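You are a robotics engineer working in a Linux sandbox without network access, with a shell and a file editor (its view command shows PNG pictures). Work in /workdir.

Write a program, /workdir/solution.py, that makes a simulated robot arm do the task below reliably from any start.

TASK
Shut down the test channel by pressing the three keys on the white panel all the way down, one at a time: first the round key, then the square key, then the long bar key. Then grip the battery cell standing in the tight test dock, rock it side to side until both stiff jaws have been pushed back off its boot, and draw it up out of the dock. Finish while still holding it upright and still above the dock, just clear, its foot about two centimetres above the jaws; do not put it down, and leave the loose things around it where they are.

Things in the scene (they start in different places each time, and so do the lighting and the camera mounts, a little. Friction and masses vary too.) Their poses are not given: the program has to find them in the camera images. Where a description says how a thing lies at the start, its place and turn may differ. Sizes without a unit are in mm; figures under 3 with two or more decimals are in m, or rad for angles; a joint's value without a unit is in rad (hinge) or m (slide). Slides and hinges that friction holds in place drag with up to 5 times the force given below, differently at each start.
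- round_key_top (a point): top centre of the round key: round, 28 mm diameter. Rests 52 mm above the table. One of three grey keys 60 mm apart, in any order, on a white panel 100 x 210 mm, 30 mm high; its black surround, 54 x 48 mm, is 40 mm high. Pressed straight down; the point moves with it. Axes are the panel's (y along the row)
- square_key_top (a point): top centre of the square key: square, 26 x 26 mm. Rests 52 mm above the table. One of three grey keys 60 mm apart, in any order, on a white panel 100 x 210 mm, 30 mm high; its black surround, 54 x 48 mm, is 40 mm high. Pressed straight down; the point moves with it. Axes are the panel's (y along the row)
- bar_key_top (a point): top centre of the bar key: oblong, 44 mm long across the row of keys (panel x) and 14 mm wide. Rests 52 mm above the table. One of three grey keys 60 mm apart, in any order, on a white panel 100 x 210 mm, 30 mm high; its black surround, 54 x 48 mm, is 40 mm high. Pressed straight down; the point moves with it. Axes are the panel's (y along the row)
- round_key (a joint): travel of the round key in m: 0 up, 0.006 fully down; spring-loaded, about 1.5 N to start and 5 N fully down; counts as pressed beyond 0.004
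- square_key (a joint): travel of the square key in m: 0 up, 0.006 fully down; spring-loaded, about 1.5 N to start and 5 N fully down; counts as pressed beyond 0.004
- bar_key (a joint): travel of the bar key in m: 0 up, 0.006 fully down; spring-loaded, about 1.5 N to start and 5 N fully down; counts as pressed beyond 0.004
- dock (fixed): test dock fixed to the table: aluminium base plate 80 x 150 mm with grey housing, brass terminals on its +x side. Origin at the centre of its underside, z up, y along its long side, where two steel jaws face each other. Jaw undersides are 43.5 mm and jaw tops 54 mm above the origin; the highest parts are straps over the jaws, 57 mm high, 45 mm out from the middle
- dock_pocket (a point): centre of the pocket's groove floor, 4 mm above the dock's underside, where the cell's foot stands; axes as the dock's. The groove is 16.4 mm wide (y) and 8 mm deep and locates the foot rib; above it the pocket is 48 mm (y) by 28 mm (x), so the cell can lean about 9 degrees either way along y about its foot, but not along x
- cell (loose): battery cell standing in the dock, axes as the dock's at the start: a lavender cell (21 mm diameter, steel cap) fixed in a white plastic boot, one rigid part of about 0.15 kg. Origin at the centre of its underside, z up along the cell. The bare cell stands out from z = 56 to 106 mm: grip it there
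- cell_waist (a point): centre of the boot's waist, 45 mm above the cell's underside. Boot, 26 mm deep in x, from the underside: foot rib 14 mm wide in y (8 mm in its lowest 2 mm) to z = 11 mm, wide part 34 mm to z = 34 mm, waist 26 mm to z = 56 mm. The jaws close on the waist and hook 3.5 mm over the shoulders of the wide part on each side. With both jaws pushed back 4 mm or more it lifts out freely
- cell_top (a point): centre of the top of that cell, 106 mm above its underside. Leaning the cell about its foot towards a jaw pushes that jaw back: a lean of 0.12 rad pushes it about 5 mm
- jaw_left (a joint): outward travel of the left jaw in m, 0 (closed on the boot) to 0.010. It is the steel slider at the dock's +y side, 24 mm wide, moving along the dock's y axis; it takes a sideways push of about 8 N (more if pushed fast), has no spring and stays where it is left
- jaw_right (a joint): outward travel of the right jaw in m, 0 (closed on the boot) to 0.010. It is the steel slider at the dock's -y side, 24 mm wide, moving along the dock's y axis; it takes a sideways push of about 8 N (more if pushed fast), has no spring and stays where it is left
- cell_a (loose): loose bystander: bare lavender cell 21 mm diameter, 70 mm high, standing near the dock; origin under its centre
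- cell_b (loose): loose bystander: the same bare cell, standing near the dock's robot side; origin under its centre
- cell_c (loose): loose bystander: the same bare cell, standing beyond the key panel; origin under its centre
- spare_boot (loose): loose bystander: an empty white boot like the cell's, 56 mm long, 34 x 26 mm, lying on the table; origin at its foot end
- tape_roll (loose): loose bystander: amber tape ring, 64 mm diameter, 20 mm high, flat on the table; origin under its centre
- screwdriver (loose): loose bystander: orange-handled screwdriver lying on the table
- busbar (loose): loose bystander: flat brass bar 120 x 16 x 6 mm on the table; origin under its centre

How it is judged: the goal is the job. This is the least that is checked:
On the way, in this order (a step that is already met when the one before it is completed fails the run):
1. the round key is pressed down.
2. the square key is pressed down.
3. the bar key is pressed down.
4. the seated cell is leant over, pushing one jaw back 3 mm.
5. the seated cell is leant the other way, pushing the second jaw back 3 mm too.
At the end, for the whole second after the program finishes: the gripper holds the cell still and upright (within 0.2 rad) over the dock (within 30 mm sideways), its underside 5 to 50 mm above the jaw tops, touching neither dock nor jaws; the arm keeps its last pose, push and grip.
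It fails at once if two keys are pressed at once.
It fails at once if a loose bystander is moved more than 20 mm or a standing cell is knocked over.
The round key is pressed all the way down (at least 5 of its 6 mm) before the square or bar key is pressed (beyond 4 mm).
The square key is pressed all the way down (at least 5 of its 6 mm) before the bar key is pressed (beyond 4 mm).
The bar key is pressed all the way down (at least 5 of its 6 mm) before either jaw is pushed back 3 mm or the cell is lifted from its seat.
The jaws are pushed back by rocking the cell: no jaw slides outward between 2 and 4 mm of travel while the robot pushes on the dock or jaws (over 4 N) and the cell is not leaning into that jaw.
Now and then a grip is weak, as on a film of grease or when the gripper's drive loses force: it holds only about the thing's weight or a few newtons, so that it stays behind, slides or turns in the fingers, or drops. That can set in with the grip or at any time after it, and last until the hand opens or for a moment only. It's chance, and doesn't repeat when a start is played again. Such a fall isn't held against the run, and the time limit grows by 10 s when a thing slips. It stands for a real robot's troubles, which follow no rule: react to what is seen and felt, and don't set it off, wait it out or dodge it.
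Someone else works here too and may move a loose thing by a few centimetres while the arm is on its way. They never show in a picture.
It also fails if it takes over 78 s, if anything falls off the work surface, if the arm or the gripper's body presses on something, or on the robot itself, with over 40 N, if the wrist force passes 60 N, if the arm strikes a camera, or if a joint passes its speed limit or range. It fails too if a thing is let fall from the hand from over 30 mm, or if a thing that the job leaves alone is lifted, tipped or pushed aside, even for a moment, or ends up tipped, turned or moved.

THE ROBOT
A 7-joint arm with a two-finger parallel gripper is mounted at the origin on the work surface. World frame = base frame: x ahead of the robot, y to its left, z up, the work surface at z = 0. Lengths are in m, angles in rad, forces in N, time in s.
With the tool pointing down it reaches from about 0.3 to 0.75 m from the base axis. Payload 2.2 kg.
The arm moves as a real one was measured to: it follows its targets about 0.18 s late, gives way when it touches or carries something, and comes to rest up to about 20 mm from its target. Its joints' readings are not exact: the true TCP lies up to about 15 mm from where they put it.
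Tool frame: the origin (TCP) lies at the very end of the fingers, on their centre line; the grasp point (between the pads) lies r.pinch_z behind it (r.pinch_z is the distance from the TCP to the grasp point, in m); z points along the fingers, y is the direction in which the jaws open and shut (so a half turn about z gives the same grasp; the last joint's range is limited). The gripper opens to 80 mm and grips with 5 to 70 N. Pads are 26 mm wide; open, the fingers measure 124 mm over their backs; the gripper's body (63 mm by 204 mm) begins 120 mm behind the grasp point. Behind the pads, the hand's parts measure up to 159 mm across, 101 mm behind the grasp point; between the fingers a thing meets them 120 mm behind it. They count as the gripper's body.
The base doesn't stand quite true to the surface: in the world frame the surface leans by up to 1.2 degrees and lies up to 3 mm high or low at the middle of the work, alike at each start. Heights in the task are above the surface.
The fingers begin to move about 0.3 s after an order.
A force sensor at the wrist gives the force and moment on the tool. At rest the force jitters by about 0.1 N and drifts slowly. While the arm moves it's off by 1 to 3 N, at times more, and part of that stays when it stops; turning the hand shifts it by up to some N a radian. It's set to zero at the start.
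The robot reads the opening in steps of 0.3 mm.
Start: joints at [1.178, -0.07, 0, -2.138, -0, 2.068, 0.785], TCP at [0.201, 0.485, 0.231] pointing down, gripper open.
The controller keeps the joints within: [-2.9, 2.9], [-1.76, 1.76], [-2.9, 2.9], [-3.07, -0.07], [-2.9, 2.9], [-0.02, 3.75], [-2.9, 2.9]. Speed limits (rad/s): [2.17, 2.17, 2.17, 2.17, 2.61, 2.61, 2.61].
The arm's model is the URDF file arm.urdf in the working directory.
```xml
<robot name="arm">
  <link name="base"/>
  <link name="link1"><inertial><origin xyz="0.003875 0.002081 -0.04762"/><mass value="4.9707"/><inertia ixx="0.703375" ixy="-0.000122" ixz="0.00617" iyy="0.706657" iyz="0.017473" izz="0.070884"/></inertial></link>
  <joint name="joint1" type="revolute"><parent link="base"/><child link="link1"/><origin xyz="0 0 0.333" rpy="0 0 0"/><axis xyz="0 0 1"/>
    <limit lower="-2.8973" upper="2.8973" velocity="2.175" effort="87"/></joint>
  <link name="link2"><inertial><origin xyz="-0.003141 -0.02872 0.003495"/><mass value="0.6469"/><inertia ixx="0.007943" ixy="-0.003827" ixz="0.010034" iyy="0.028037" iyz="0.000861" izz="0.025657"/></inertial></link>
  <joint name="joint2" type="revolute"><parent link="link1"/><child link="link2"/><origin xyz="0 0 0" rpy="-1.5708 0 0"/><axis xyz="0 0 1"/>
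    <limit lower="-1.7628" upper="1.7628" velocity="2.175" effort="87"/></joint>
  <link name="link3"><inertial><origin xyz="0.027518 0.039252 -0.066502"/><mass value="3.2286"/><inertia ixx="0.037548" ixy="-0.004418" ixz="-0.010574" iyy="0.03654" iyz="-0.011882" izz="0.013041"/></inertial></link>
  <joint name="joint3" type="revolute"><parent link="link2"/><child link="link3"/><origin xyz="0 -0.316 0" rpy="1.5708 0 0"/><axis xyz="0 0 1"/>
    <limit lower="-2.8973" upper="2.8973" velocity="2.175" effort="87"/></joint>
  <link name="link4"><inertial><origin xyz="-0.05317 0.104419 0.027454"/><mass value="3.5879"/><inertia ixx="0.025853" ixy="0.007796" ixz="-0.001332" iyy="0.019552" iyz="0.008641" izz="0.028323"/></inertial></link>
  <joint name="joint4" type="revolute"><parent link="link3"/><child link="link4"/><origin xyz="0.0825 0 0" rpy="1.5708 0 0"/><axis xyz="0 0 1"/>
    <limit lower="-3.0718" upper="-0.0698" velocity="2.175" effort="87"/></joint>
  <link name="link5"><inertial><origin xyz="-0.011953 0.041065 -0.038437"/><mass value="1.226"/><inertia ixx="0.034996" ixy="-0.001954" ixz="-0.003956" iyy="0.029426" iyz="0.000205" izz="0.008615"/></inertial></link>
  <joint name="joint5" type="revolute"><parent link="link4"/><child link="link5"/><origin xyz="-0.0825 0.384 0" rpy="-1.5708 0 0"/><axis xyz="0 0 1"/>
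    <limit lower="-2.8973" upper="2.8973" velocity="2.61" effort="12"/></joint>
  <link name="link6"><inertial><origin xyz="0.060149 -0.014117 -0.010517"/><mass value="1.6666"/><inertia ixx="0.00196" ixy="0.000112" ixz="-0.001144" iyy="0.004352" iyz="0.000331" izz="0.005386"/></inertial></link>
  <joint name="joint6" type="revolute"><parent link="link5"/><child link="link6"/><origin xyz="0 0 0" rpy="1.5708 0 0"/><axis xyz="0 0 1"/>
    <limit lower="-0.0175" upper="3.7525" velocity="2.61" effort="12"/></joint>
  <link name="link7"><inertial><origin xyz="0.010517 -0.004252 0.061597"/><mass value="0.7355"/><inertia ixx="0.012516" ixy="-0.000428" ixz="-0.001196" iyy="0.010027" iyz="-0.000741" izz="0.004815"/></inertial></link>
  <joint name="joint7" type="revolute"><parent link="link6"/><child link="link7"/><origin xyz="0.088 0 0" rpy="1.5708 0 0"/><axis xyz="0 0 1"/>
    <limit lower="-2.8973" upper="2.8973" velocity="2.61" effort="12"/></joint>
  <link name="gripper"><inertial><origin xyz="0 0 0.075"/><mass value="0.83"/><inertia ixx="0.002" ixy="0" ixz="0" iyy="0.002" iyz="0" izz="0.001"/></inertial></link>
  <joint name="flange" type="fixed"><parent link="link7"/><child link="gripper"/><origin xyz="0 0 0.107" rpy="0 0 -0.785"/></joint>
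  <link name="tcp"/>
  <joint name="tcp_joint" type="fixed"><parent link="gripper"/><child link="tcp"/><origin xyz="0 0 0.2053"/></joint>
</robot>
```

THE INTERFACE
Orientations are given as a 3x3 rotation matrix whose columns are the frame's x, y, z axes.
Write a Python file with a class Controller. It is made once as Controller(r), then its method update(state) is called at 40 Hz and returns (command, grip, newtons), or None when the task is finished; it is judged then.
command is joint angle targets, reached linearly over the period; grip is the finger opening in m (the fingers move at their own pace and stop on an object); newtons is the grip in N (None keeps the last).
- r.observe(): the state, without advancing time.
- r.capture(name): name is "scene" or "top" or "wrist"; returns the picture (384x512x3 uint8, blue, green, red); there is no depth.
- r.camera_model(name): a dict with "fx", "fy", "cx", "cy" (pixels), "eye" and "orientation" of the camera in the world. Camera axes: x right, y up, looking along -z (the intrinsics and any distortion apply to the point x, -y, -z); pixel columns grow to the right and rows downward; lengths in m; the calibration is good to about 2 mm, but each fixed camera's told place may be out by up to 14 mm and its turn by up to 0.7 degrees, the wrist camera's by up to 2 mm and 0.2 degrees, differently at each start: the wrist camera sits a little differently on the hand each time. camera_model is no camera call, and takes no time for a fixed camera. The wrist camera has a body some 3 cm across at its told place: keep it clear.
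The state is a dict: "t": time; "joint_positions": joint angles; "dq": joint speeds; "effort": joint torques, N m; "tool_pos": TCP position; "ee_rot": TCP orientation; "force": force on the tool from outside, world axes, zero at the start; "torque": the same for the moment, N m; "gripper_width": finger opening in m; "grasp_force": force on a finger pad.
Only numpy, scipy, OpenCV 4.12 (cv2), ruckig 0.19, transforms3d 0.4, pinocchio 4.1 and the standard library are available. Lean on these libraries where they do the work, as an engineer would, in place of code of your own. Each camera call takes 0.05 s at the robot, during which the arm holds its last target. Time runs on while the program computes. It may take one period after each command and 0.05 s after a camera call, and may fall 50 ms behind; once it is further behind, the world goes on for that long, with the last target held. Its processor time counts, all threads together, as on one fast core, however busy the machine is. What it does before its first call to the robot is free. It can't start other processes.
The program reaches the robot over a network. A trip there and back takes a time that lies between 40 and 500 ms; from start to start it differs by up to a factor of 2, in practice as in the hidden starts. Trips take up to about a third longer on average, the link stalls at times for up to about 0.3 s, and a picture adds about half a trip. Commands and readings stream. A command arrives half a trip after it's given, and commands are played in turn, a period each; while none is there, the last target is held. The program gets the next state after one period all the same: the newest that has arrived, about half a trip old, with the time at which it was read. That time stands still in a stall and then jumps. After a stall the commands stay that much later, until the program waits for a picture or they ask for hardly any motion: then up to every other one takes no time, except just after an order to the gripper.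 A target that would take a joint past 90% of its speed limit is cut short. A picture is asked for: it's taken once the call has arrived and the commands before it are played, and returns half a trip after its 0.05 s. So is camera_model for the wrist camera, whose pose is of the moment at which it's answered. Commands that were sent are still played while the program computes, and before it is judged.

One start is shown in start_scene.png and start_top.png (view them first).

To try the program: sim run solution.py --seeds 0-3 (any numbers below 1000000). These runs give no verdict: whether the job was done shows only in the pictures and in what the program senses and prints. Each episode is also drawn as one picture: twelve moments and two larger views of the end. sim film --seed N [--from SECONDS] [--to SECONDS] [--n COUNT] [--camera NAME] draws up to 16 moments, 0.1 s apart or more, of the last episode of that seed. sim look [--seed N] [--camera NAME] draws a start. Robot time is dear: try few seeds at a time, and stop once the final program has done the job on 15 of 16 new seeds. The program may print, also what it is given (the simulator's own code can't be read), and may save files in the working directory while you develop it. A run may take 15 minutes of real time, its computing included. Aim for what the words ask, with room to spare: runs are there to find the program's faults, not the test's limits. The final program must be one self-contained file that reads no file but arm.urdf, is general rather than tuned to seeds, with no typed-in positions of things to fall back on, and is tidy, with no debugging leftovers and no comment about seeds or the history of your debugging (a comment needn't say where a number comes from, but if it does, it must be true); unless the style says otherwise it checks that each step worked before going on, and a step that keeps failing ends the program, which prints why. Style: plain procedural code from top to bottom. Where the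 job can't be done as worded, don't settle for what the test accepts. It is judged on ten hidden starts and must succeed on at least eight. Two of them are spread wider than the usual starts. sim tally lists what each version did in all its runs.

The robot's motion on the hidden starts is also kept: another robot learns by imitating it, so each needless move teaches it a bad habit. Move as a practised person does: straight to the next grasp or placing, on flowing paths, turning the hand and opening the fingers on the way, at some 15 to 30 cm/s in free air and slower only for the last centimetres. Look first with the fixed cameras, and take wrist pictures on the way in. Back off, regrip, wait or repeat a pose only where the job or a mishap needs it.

View /workdir/start_scene.png

View /workdir/start_top.png

```bash
cd /workdir; ls -la; sim --help; sim run --help; sim look --help; sim film --help; nproc; python3 --version
```

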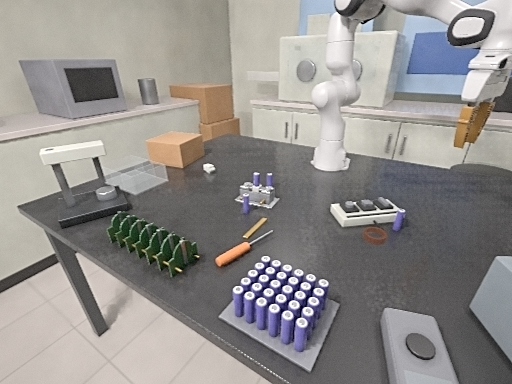

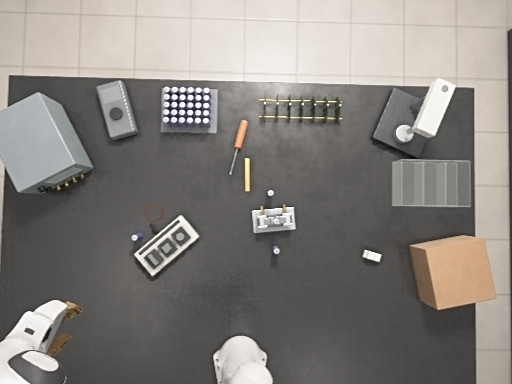

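```text
total 548
drwxr-xr-x  3 agent agent   4096 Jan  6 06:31 .
drwxr-xr-x 23 root  root    4096 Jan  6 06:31 ..
-rw-r--r--  1 agent agent   3568 Jan  1  1970 arm.urdf
drwxr-xr-x  2 agent agent   4096 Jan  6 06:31 pics
-rw-r--r--  1 agent agent 297877 Jan  1  1970 start_scene.png
-rw-r--r--  1 agent agent 244031 Jan  1  1970 start_top.png
usage: sim [-h] {run,look,film,tally} ...

positional arguments:
  {run,look,film,tally}

options:
  -h, --help            show this help message and exit
usage: sim run [-h] [--seeds SEEDS] [--film] program

positional arguments:
  program

options:
  -h, --help     show this help message and exit
  --seeds SEEDS
  --film
usage: sim look [-h] [--seed SEED] [--camera CAMERA]

options:
  -h, --help       show this help message and exit
  --seed SEED
  --camera CAMERA
usage: sim film [-h] [--seed SEED] [--from START] [--to STOP] [--n N]
                [--camera CAMERA]

options:
  -h, --help       show this help message and exit
  --seed SEED
  --from START
  --to STOP
  --n N
  --camera CAMERA
4
Python 3.13.15
```

```bash
cd /workdir; for s in 0 1 2; do for c in top scene wrist; do sim look --seed $s --camera $c; done; done; ls pics; sim tally; python3 -c "import cv2,pinocchio,ruckig,scipy;print(scipy.__version__)"; pip list 2>/dev/null
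```

```text
picture: /workdir/pics/look_1.png
picture: /workdir/pics/look_2.png
picture: /workdir/pics/look_3.png
picture: /workdir/pics/look_4.png
picture: /workdir/pics/look_5.png
picture: /workdir/pics/look_6.png
picture: /workdir/pics/look_7.png
picture: /workdir/pics/look_8.png
picture: /workdir/pics/look_9.png
look_1.png
look_2.png
look_3.png
look_4.png
look_5.png
look_6.png
look_7.png
look_8.png
look_9.png
no runs yet
1.16.1
```

```bash
cd /workdir; python3 -c "
import cv2,numpy as np
im=[cv2.imread(f'pics/look_{i}.png') for i in range(1,10)]
print(im[0].shape)
cv2.imwrite('m.png',np.vstack([np.hstack(im[i*3:i*3+3]) for i in range(3)]))"
```

View /workdir/m.png

```text
(384, 512, 3)
```

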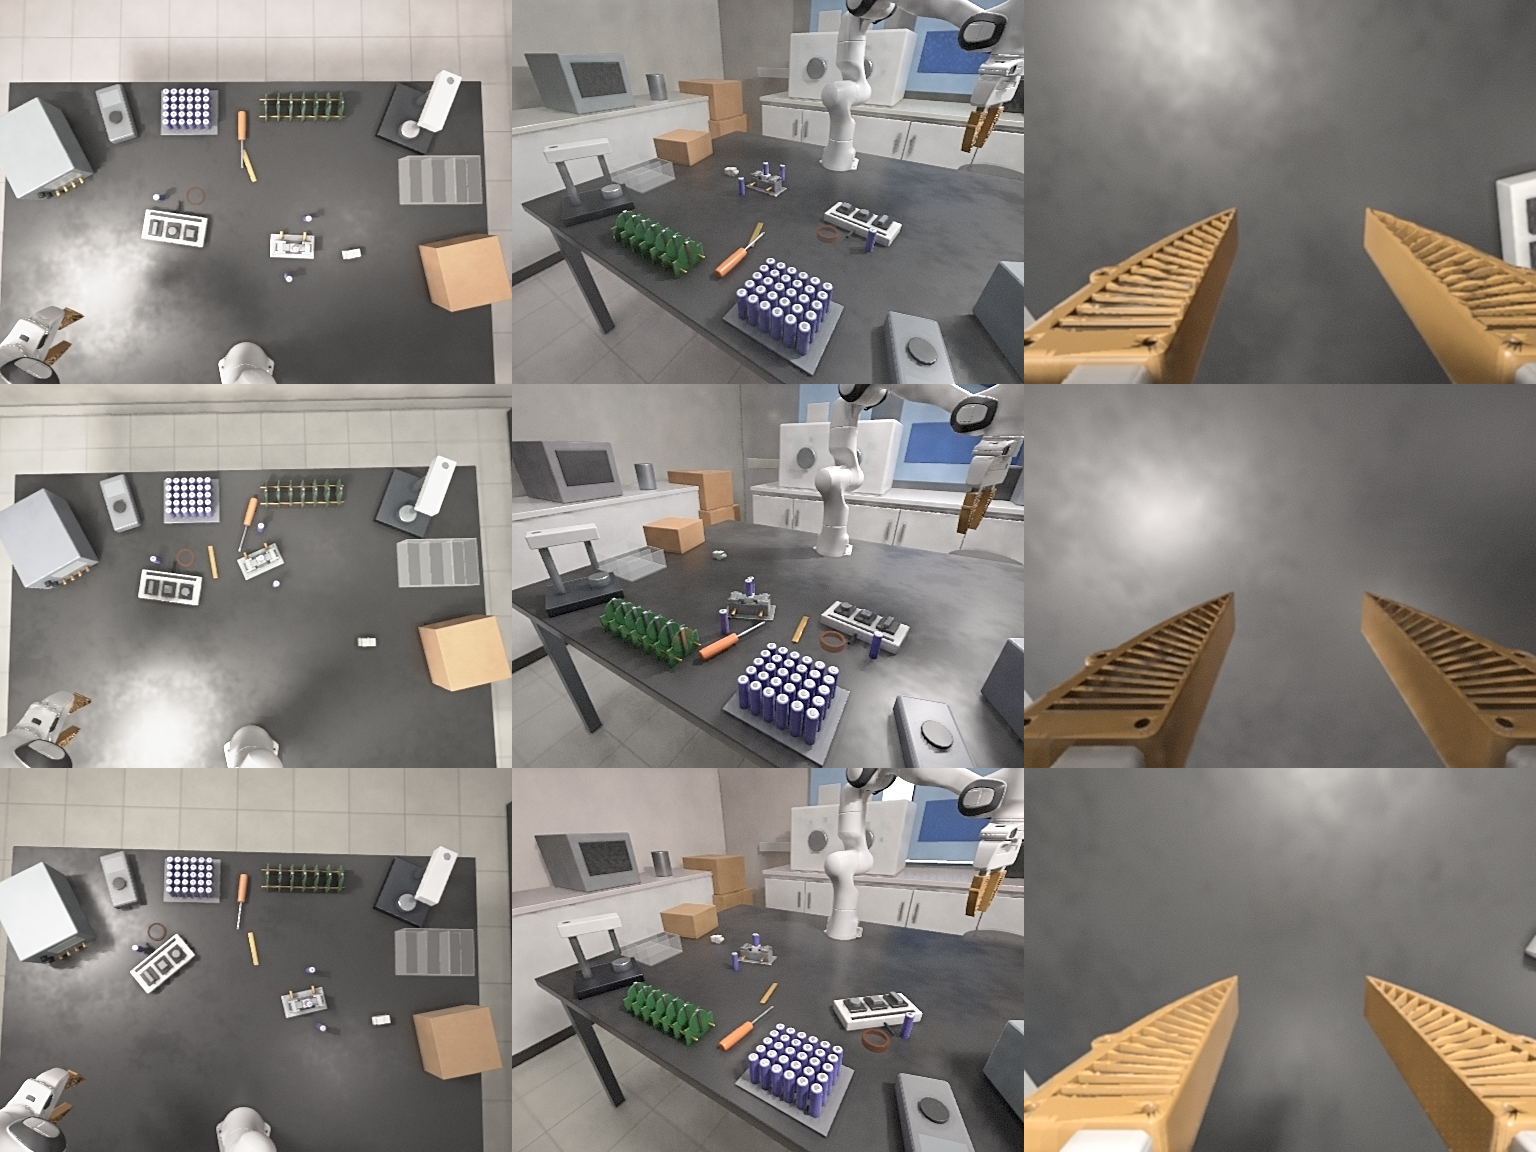

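```bash
cd /workdir; mkdir -p dev data; cat > dev/p0.py <<'E'
import numpy as np, cv2, pickle
np.set_printoptions(precision=4,suppress=True)
class Controller:
    def __init__(s,r):
        s.r=r
        print([a for a in dir(r) if not a.startswith('_')], r.pinch_z)
        print(r.observe())
        d={}
        for n in ('top','scene','wrist'):
            d[n]=(r.capture(n),r.camera_model(n)); print(n,d[n][1],r.observe()['t'])
        d['state']=r.observe()
        pickle.dump(d,open('data/p0.pkl','wb'))
    def update(s,st): return None
E
sim run dev/p0.py --seeds 0; ls data pics
```

```text
seed 0: ran (1.87 s)
  peaks (forces smoothed over 0.04 s; joint_speed as a share of its limit): {'wrist_N': 0.05, 'joint_speed': 0.0}
  printed:
    ['Unreachable', 'camera_model', 'capture', 'observe', 'pinch_z'] 0.0189
    {'t': 0.0, 'joint_positions': array([ 1.178 , -0.0612,  0.    , -2.1376, -0.    ,  2.0679,  0.785 ]), 'dq': array([-0.0025, -0.0015, -0.002 ,  0.0001,  0.0009,  0.0034,  0.0005]), 'effort': array([ -0.271 , -29.2448,  -0.298 ,  23.4319,   0.5558,   2.5907,
             0.0572]), 'tool_pos': array([0.2007, 0.4843, 0.2266]), 'ee_rot': array([[ 0.3828,  0.9238, -0.0033],
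           [ 0.9238, -0.3828, -0.0079],
           [-0.0086,  0.    , -1.    ]]), 'force': array([0., 0., 0.]), 'torque': array([-0.0033, -0.0021, -0.005 ]), 'grasp_force': 0.0, 'gripper_width': 0.08060700000000001}
    top {'fx': 349.5421612977324, 'fy': 349.5421612977324, 'cx': 254.94316321643052, 'cy': 191.6329124759187, 'eye': array([ 0.5309, -0.0255,  1.2308]), 'orientation': array([[-0.013 ,  0.9986, -0.0513],
           [-0.9999, -0.0128,  0.0045],
           [ 0.0038,  0.0513,  0.9987]])} 0.125
    scene {'fx': 258.79658031356865, 'fy': 258.79658031356865, 'cx': 260.09094247018004, 'cy': 197.66585347295862, 'eye': array([1.1909, 0.3604, 0.4762]), 'orientation': array([[-0.5278, -0.3934,  0.7527],
           [ 0.8492, -0.2629,  0.458 ],
           [ 0.0177,  0.8809,  0.4729]])} 0.2667
    wrist {'fx': 309.2103247310491, 'fy': 309.2103247310491, 'cx': 258.00444528389795, 'cy': 189.36903534200462, 'eye': array([0.2167, 0.5499, 0.4125]), 'orientation': array([[ 0.9239,  0.3723,  0.0882],
           [-0.3826,  0.8991,  0.2125],
           [-0.0002, -0.2301,  0.9732]])} 0.525
1 run
data:
p0.pkl

pics:
look_1.png
look_2.png
look_3.png
look_4.png
look_5.png
look_6.png
look_7.png
look_8.png
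look_9.png
```

```bash
cd /workdir; cat > dev/a0.py <<'E'
import pickle,numpy as np,cv2
d=pickle.load(open('data/p0.pkl','rb'))
im,c=d['top']
def bp(c,u,v,z):
    r=c['orientation']@np.array([(u-c['cx'])/c['fx'],-(v-c['cy'])/c['fy'],-1]); return c['eye']+r*(z-c['eye'][2])/r[2]
print(bp(c,175,228,.03),bp(c,292,245,.03))
s=d['state'];w=d['wrist'][1]
print(s['ee_rot'].T@(w['eye']-s['tool_pos']),s['ee_rot'].T@w['orientation'])
cv2.imwrite('m.png',cv2.resize(im[180:300,130:370],None,fx=6,fy=6,interpolation=cv2.INTER_CUBIC))
E
python3 dev/a0.py; mkdir -p data/top; for s in $(seq 0 39); do p=$(sim look --seed $s --camera top | awk '{print $2}'); mv $p data/top/$s.png; done; sim tally;  python3 -c "
import cv2,numpy as np
im=[cv2.imread(f'data/top/{i}.png')[90:330,70:420] for i in range(30)]
cv2.imwrite('m2.png',np.vstack([np.hstack(im[i*5:i*5+5]) for i in range(6)]))"
```

View /workdir/m.png

View /workdir/m2.png

```text
[0.47157804 0.24396592 0.03      ] [ 0.4084852  -0.15507493  0.03      ]
[ 0.0651385  -0.01033243 -0.18653164] [[ 2.11151362e-04  9.75112634e-01  2.21709960e-01]
 [ 9.99999966e-01 -2.39379066e-04  1.00447437e-04]
 [ 1.51020288e-04  2.21709931e-01 -9.75112652e-01]]
version 1, dev/p0.py: 1 runs, on seeds 0; peak wrist force 0 N, highest fall 0 mm, largest shift of a thing to be left alone 0 mm
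The program as it stands hasn't run.
```

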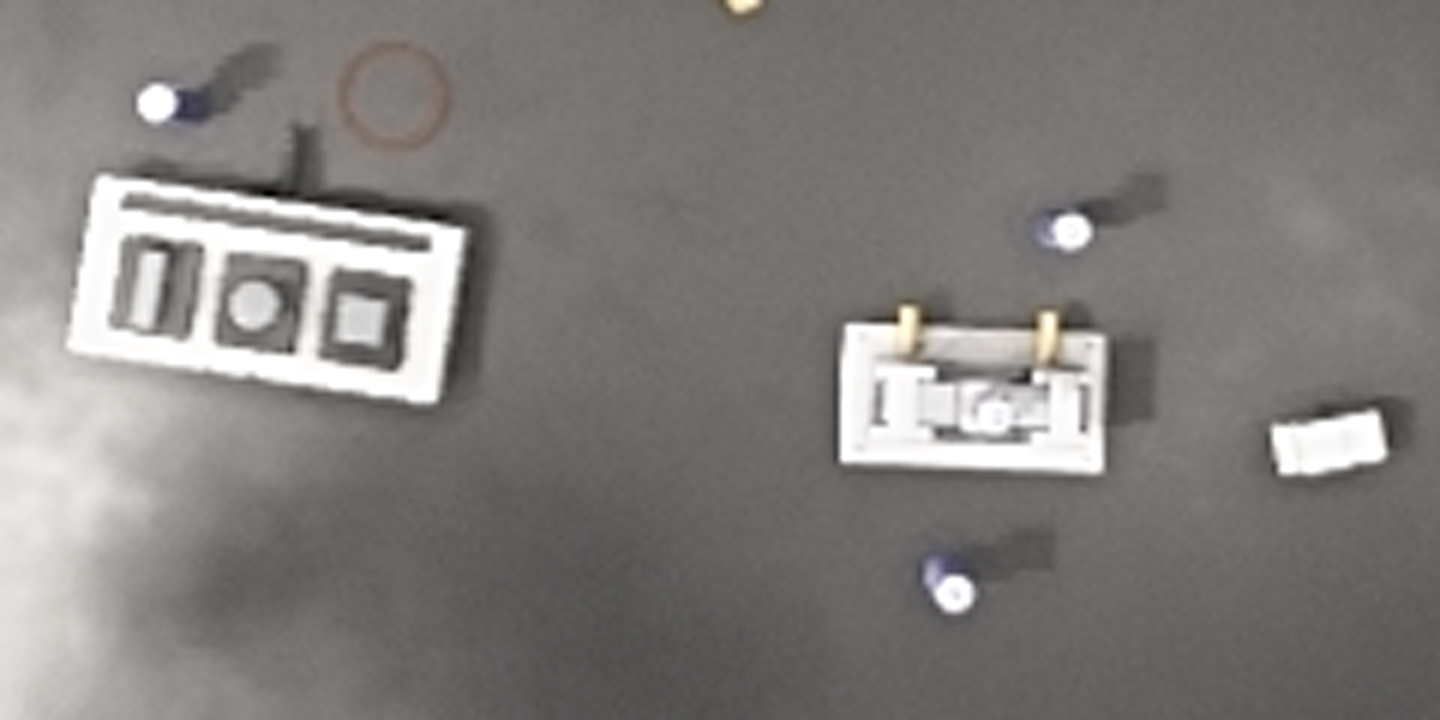

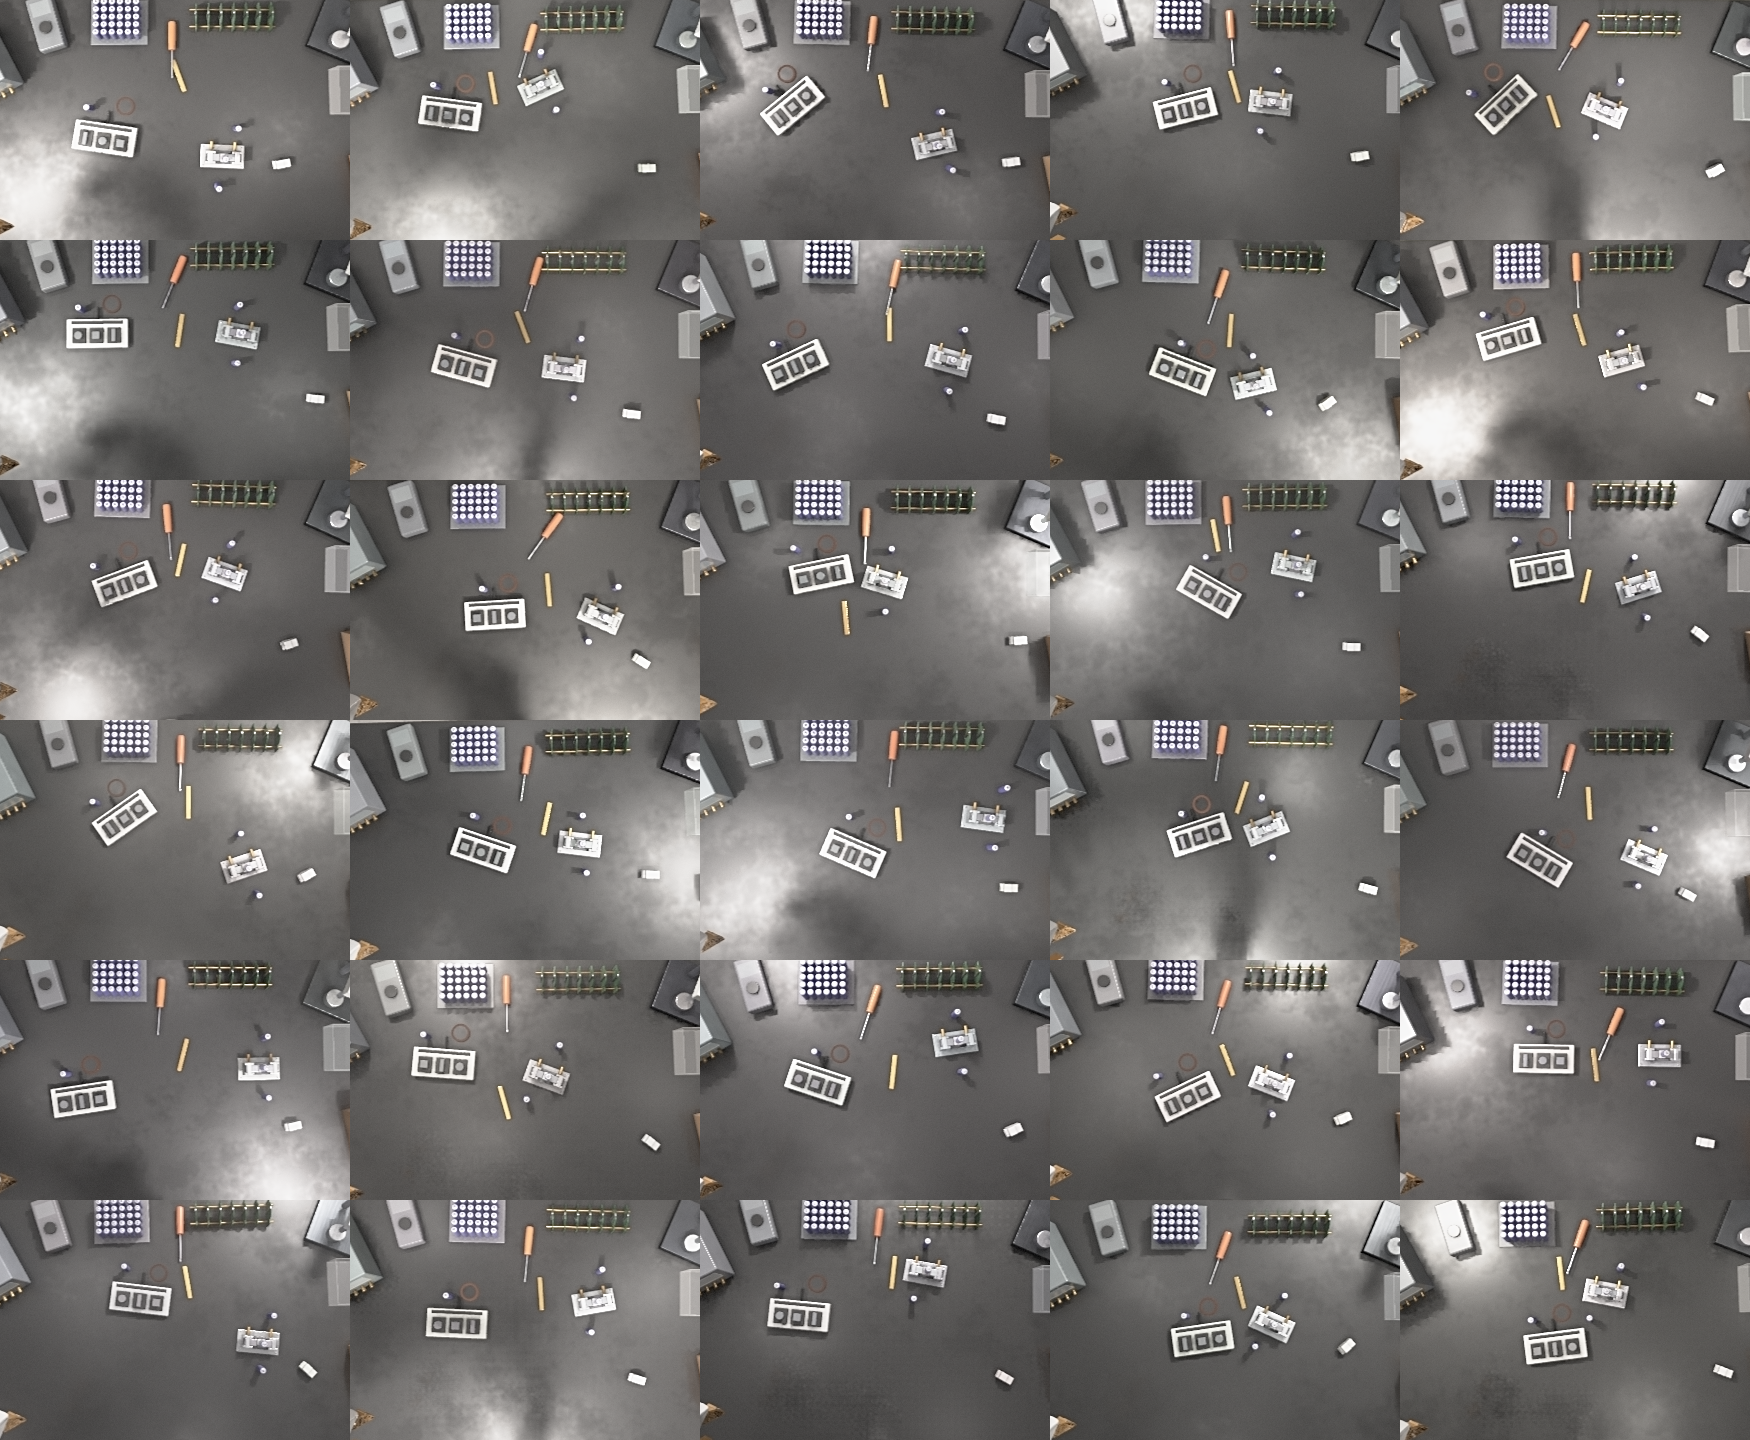

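```bash
cd /workdir; cat > dev/p1.py <<'E'
import numpy as np, cv2, pickle, pinocchio as pin
from scipy.spatial.transform import Rotation as Ro
np.set_printoptions(precision=4,suppress=True,linewidth=150)
M=pin.buildModelFromUrdf('arm.urdf');D=M.createData();F=M.getFrameId('tcp')
def fk(q):
    pin.framesForwardKinematics(M,D,q);return D.oMf[F].translation.copy(),D.oMf[F].rotation.copy()
def ik(q,p,R):
    q=q.copy()
    for _ in range(4):
        a,B=fk(q);J=pin.computeFrameJacobian(M,D,q,F,pin.LOCAL_WORLD_ALIGNED)
        e=np.r_[p-a,pin.log3(R@B.T)];Ji=np.linalg.pinv(J);n=np.zeros(7);n[2]=-0.1*q[2]
        q+=Ji@e+n-Ji@J@n
    return q
def down(y): return Ro.from_euler('z',y).as_matrix()@np.diag([1.,-1,-1])
class Controller:
    def __init__(s,r):
        s.r=r;s.st=r.observe();s.q=s.st['joint_positions'].copy();s.g=.08;s.log=[];s.pics=[];s.gen=s.run()
    def update(s,st):
        s.st=st
        try: next(s.gen)
        except StopIteration:
            pickle.dump((s.log,s.pics),open('data/p1.pkl','wb'));return None
        s.log.append((st,s.q.copy()));return s.q,s.g,40
    def move(s,p,R,T,w=1.0):
        a,A=fk(s.q);rv=pin.log3(R@A.T);n=int(T*40)
        for i in range(1,n+1):
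            u=i/n;u=u**3*(10-15*u+6*u*u);s.q=ik(s.q,a+(np.array(p)-a)*u,pin.exp3(rv*u)@A);yield
        for i in range(int(w*40)): yield
        st=s.st;print('err',(st['tool_pos']-p)*1e3,pin.log3(st['ee_rot']@R.T),st['joint_positions']-s.q,st['force'])
    def pic(s):
        t0=s.r.observe()['t'];im=s.r.capture('wrist');t1=s.r.observe()['t'];c=s.r.camera_model('wrist');st=s.r.observe();s.pics.append((im,c,st))
        print(t0,t1,st['t'],st['ee_rot'].T@(c['eye']-st['tool_pos']),(st['ee_rot'].T@c['orientation']).ravel())
    def run(s):
        s.pic();s.g=0
        yield from s.move([.44,.244,.16],down(-.1),1.6);s.pic()
        yield from s.move([.46,.244,.10],down(-.1),.8);s.pic()
        for d in (1,2,3,4,5,6,5,4,3,2,1,0):
            yield from s.move([.46,.244+d*.002,.10],down(-.1),.1,.4)
        s.g=.06
        yield from s.move([.39,-.155,.22],down(0),2);s.pic()
        yield from s.move([.408,-.155,.15],down(0),.8);s.pic()
        yield from s.move([.408,-.155,.15],down(1.57),1.5);s.pic()
E
sim run dev/p1.py --seeds 0; python3 -c "
import pickle,cv2,numpy as np
l,p=pickle.load(open('data/p1.pkl','rb'))
im=[x[0] for x in p]
cv2.imwrite('m.png',np.vstack([np.hstack(im[i*3:i*3+3]) for i in range(2)]))"; python3 -c "import matplotlib"
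```

View /workdir/m.png

```text
seed 0: ran (20.49 s)
  peaks (forces smoothed over 0.04 s; joint_speed as a share of its limit): {'wrist_N': 1.33, 'joint_speed': 0.72}
  printed:
    0.0 0.125 0.2 [ 0.0651 -0.0103 -0.1865] [ 0.0002  0.9751  0.2217  1.     -0.0002  0.0001  0.0002  0.2217 -0.9751]
    err [-6.2266 -3.307  -6.0274] [-0.0068  0.0147  0.0191] [ 0.0156  0.0013 -0.0158 -0.0118  0.0003 -0.003  -0.0195] [ 3.1259 -3.2602 -0.2374]
    2.8 2.9583 3.0417 [ 0.0651 -0.0103 -0.1865] [ 0.0002  0.9751  0.2217  1.     -0.0002  0.0001  0.0002  0.2217 -0.9751]
    err [-5.3652 -2.3533 -6.9106] [-0.0077  0.0108  0.0023] [ 0.018   0.0063 -0.0164 -0.0097 -0.0001  0.0028 -0.0006] [ 2.9394 -3.4775 -0.2967]
    4.8333 5.0167 5.1 [ 0.0651 -0.0103 -0.1865] [ 0.0002  0.9751  0.2217  1.     -0.0002  0.0001  0.0002  0.2217 -0.9751]
    err [-5.4959 -2.8397 -6.474 ] [-0.007   0.0099  0.0049] [ 0.0159  0.0039 -0.0151 -0.0118  0.0001  0.0037 -0.0041] [ 3.1347 -3.3158 -0.067 ]
    err [-5.3826 -3.4228 -5.9083] [-0.0061  0.0088  0.0071] [ 0.0131  0.0014 -0.0135 -0.0137  0.0002  0.0045 -0.0075] [ 3.0742 -3.3767 -0.1011]
    err [-5.2581 -4.0326 -5.3401] [-0.0052  0.0076  0.0092] [ 0.01   -0.0011 -0.0116 -0.0157  0.0002  0.0054 -0.0109] [ 3.1437 -3.1982 -0.3664]
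    err [-5.1258 -4.6733 -4.7745] [-0.0044  0.0065  0.0113] [ 0.0068 -0.0035 -0.0096 -0.0176  0.0003  0.0063 -0.0143] [ 2.8333 -3.1746 -0.1651]
    err [-4.8518 -5.2618 -4.5999] [-0.0038  0.0058  0.0134] [ 0.0035 -0.0045 -0.0076 -0.0187  0.0003  0.0072 -0.0176] [ 3.2747 -3.2643 -0.2018]
    err [-4.4153 -5.7249 -4.6633] [-0.0034  0.0054  0.0155] [ 0.0001 -0.0044 -0.0055 -0.0189  0.0003  0.0081 -0.021 ] [ 3.3747 -3.3    -0.1493]
    err [-4.3547 -3.6739 -4.7595] [-0.0034  0.0055  0.0155] [ 0.0016 -0.0015 -0.0036 -0.0151 -0.      0.0072 -0.0174] [ 3.1607 -3.3467  0.0638]
    err [-4.3557 -1.6729 -4.7602] [-0.0034  0.0055  0.0155] [ 0.0041  0.001  -0.0028 -0.0117 -0.0001  0.0063 -0.014 ] [ 3.0969 -3.4162 -0.0182]
    err [-4.221   0.0802 -4.7599] [-0.0034  0.0055  0.0149] [ 0.0066  0.0035 -0.0024 -0.0084 -0.0002  0.0054 -0.0106] [ 3.2623 -3.5016 -0.0287]
    err [-3.387   0.554  -4.7596] [-0.0034  0.0055  0.0116] [ 0.0064  0.006  -0.0022 -0.005  -0.0002  0.0045 -0.0072] [ 2.8988 -3.3354  0.0805]
    err [-2.6589  1.2144 -4.7591] [-0.0034  0.0055  0.0087] [ 0.0068  0.0084 -0.0021 -0.0017 -0.0002  0.0037 -0.0038] [ 3.3476 -3.2466  0.151 ]
    err [-1.902   1.8092 -4.7583] [-0.0034  0.0055  0.0056] [ 0.007   0.0108 -0.0021  0.0016 -0.0002  0.0028 -0.0005] [ 3.1227 -3.6045 -0.2314]
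    err [ 1.4907  0.2584 -9.8941] [-0.0059 -0.0008 -0.0146] [ 0.0195  0.0127 -0.0139 -0.0159 -0.012   0.0314  0.0276] [ 2.9457 -2.8791  0.0356]
    14.1083 14.275 14.35 [ 0.0651 -0.0103 -0.1865] [ 0.0002  0.9751  0.2217  1.     -0.0002  0.0001  0.0002  0.2217 -0.9751]
    err [-4.2245 -0.8952 -6.2789] [-0.0026  0.0209 -0.0046] [ 0.0092  0.015  -0.0093  0.0016 -0.0158 -0.0054  0.0154] [ 2.9935 -3.0411 -0.1222]
    16.15 16.3 16.3917 [ 0.0651 -0.0103 -0.1865] [ 0.0002  0.9751  0.2217  1.     -0.0002  0.0001  0.0002  0.2217 -0.9751]
    err [-4.2208 -0.8853 -6.2803] [-0.0024  0.0208 -0.0173] [ 0.0062  0.015  -0.0064  0.0016 -0.0145 -0.0054  0.027 ] [-1.4256  0.053   0.3448]
    18.8917 19.0667 19.1583 [ 0.0651 -0.0103 -0.1865] [ 0.0002  0.9751  0.2217  1.     -0.0002  0.0001  0.0002  0.2217 -0.9751]
seed 0 drawn, picture: /workdir/pics/film_2_0.png
1 run
Traceback (most recent call last):
  File "<string>", line 1, in <module>
    import matplotlib
ModuleNotFoundError: No module named 'matplotlib'
```

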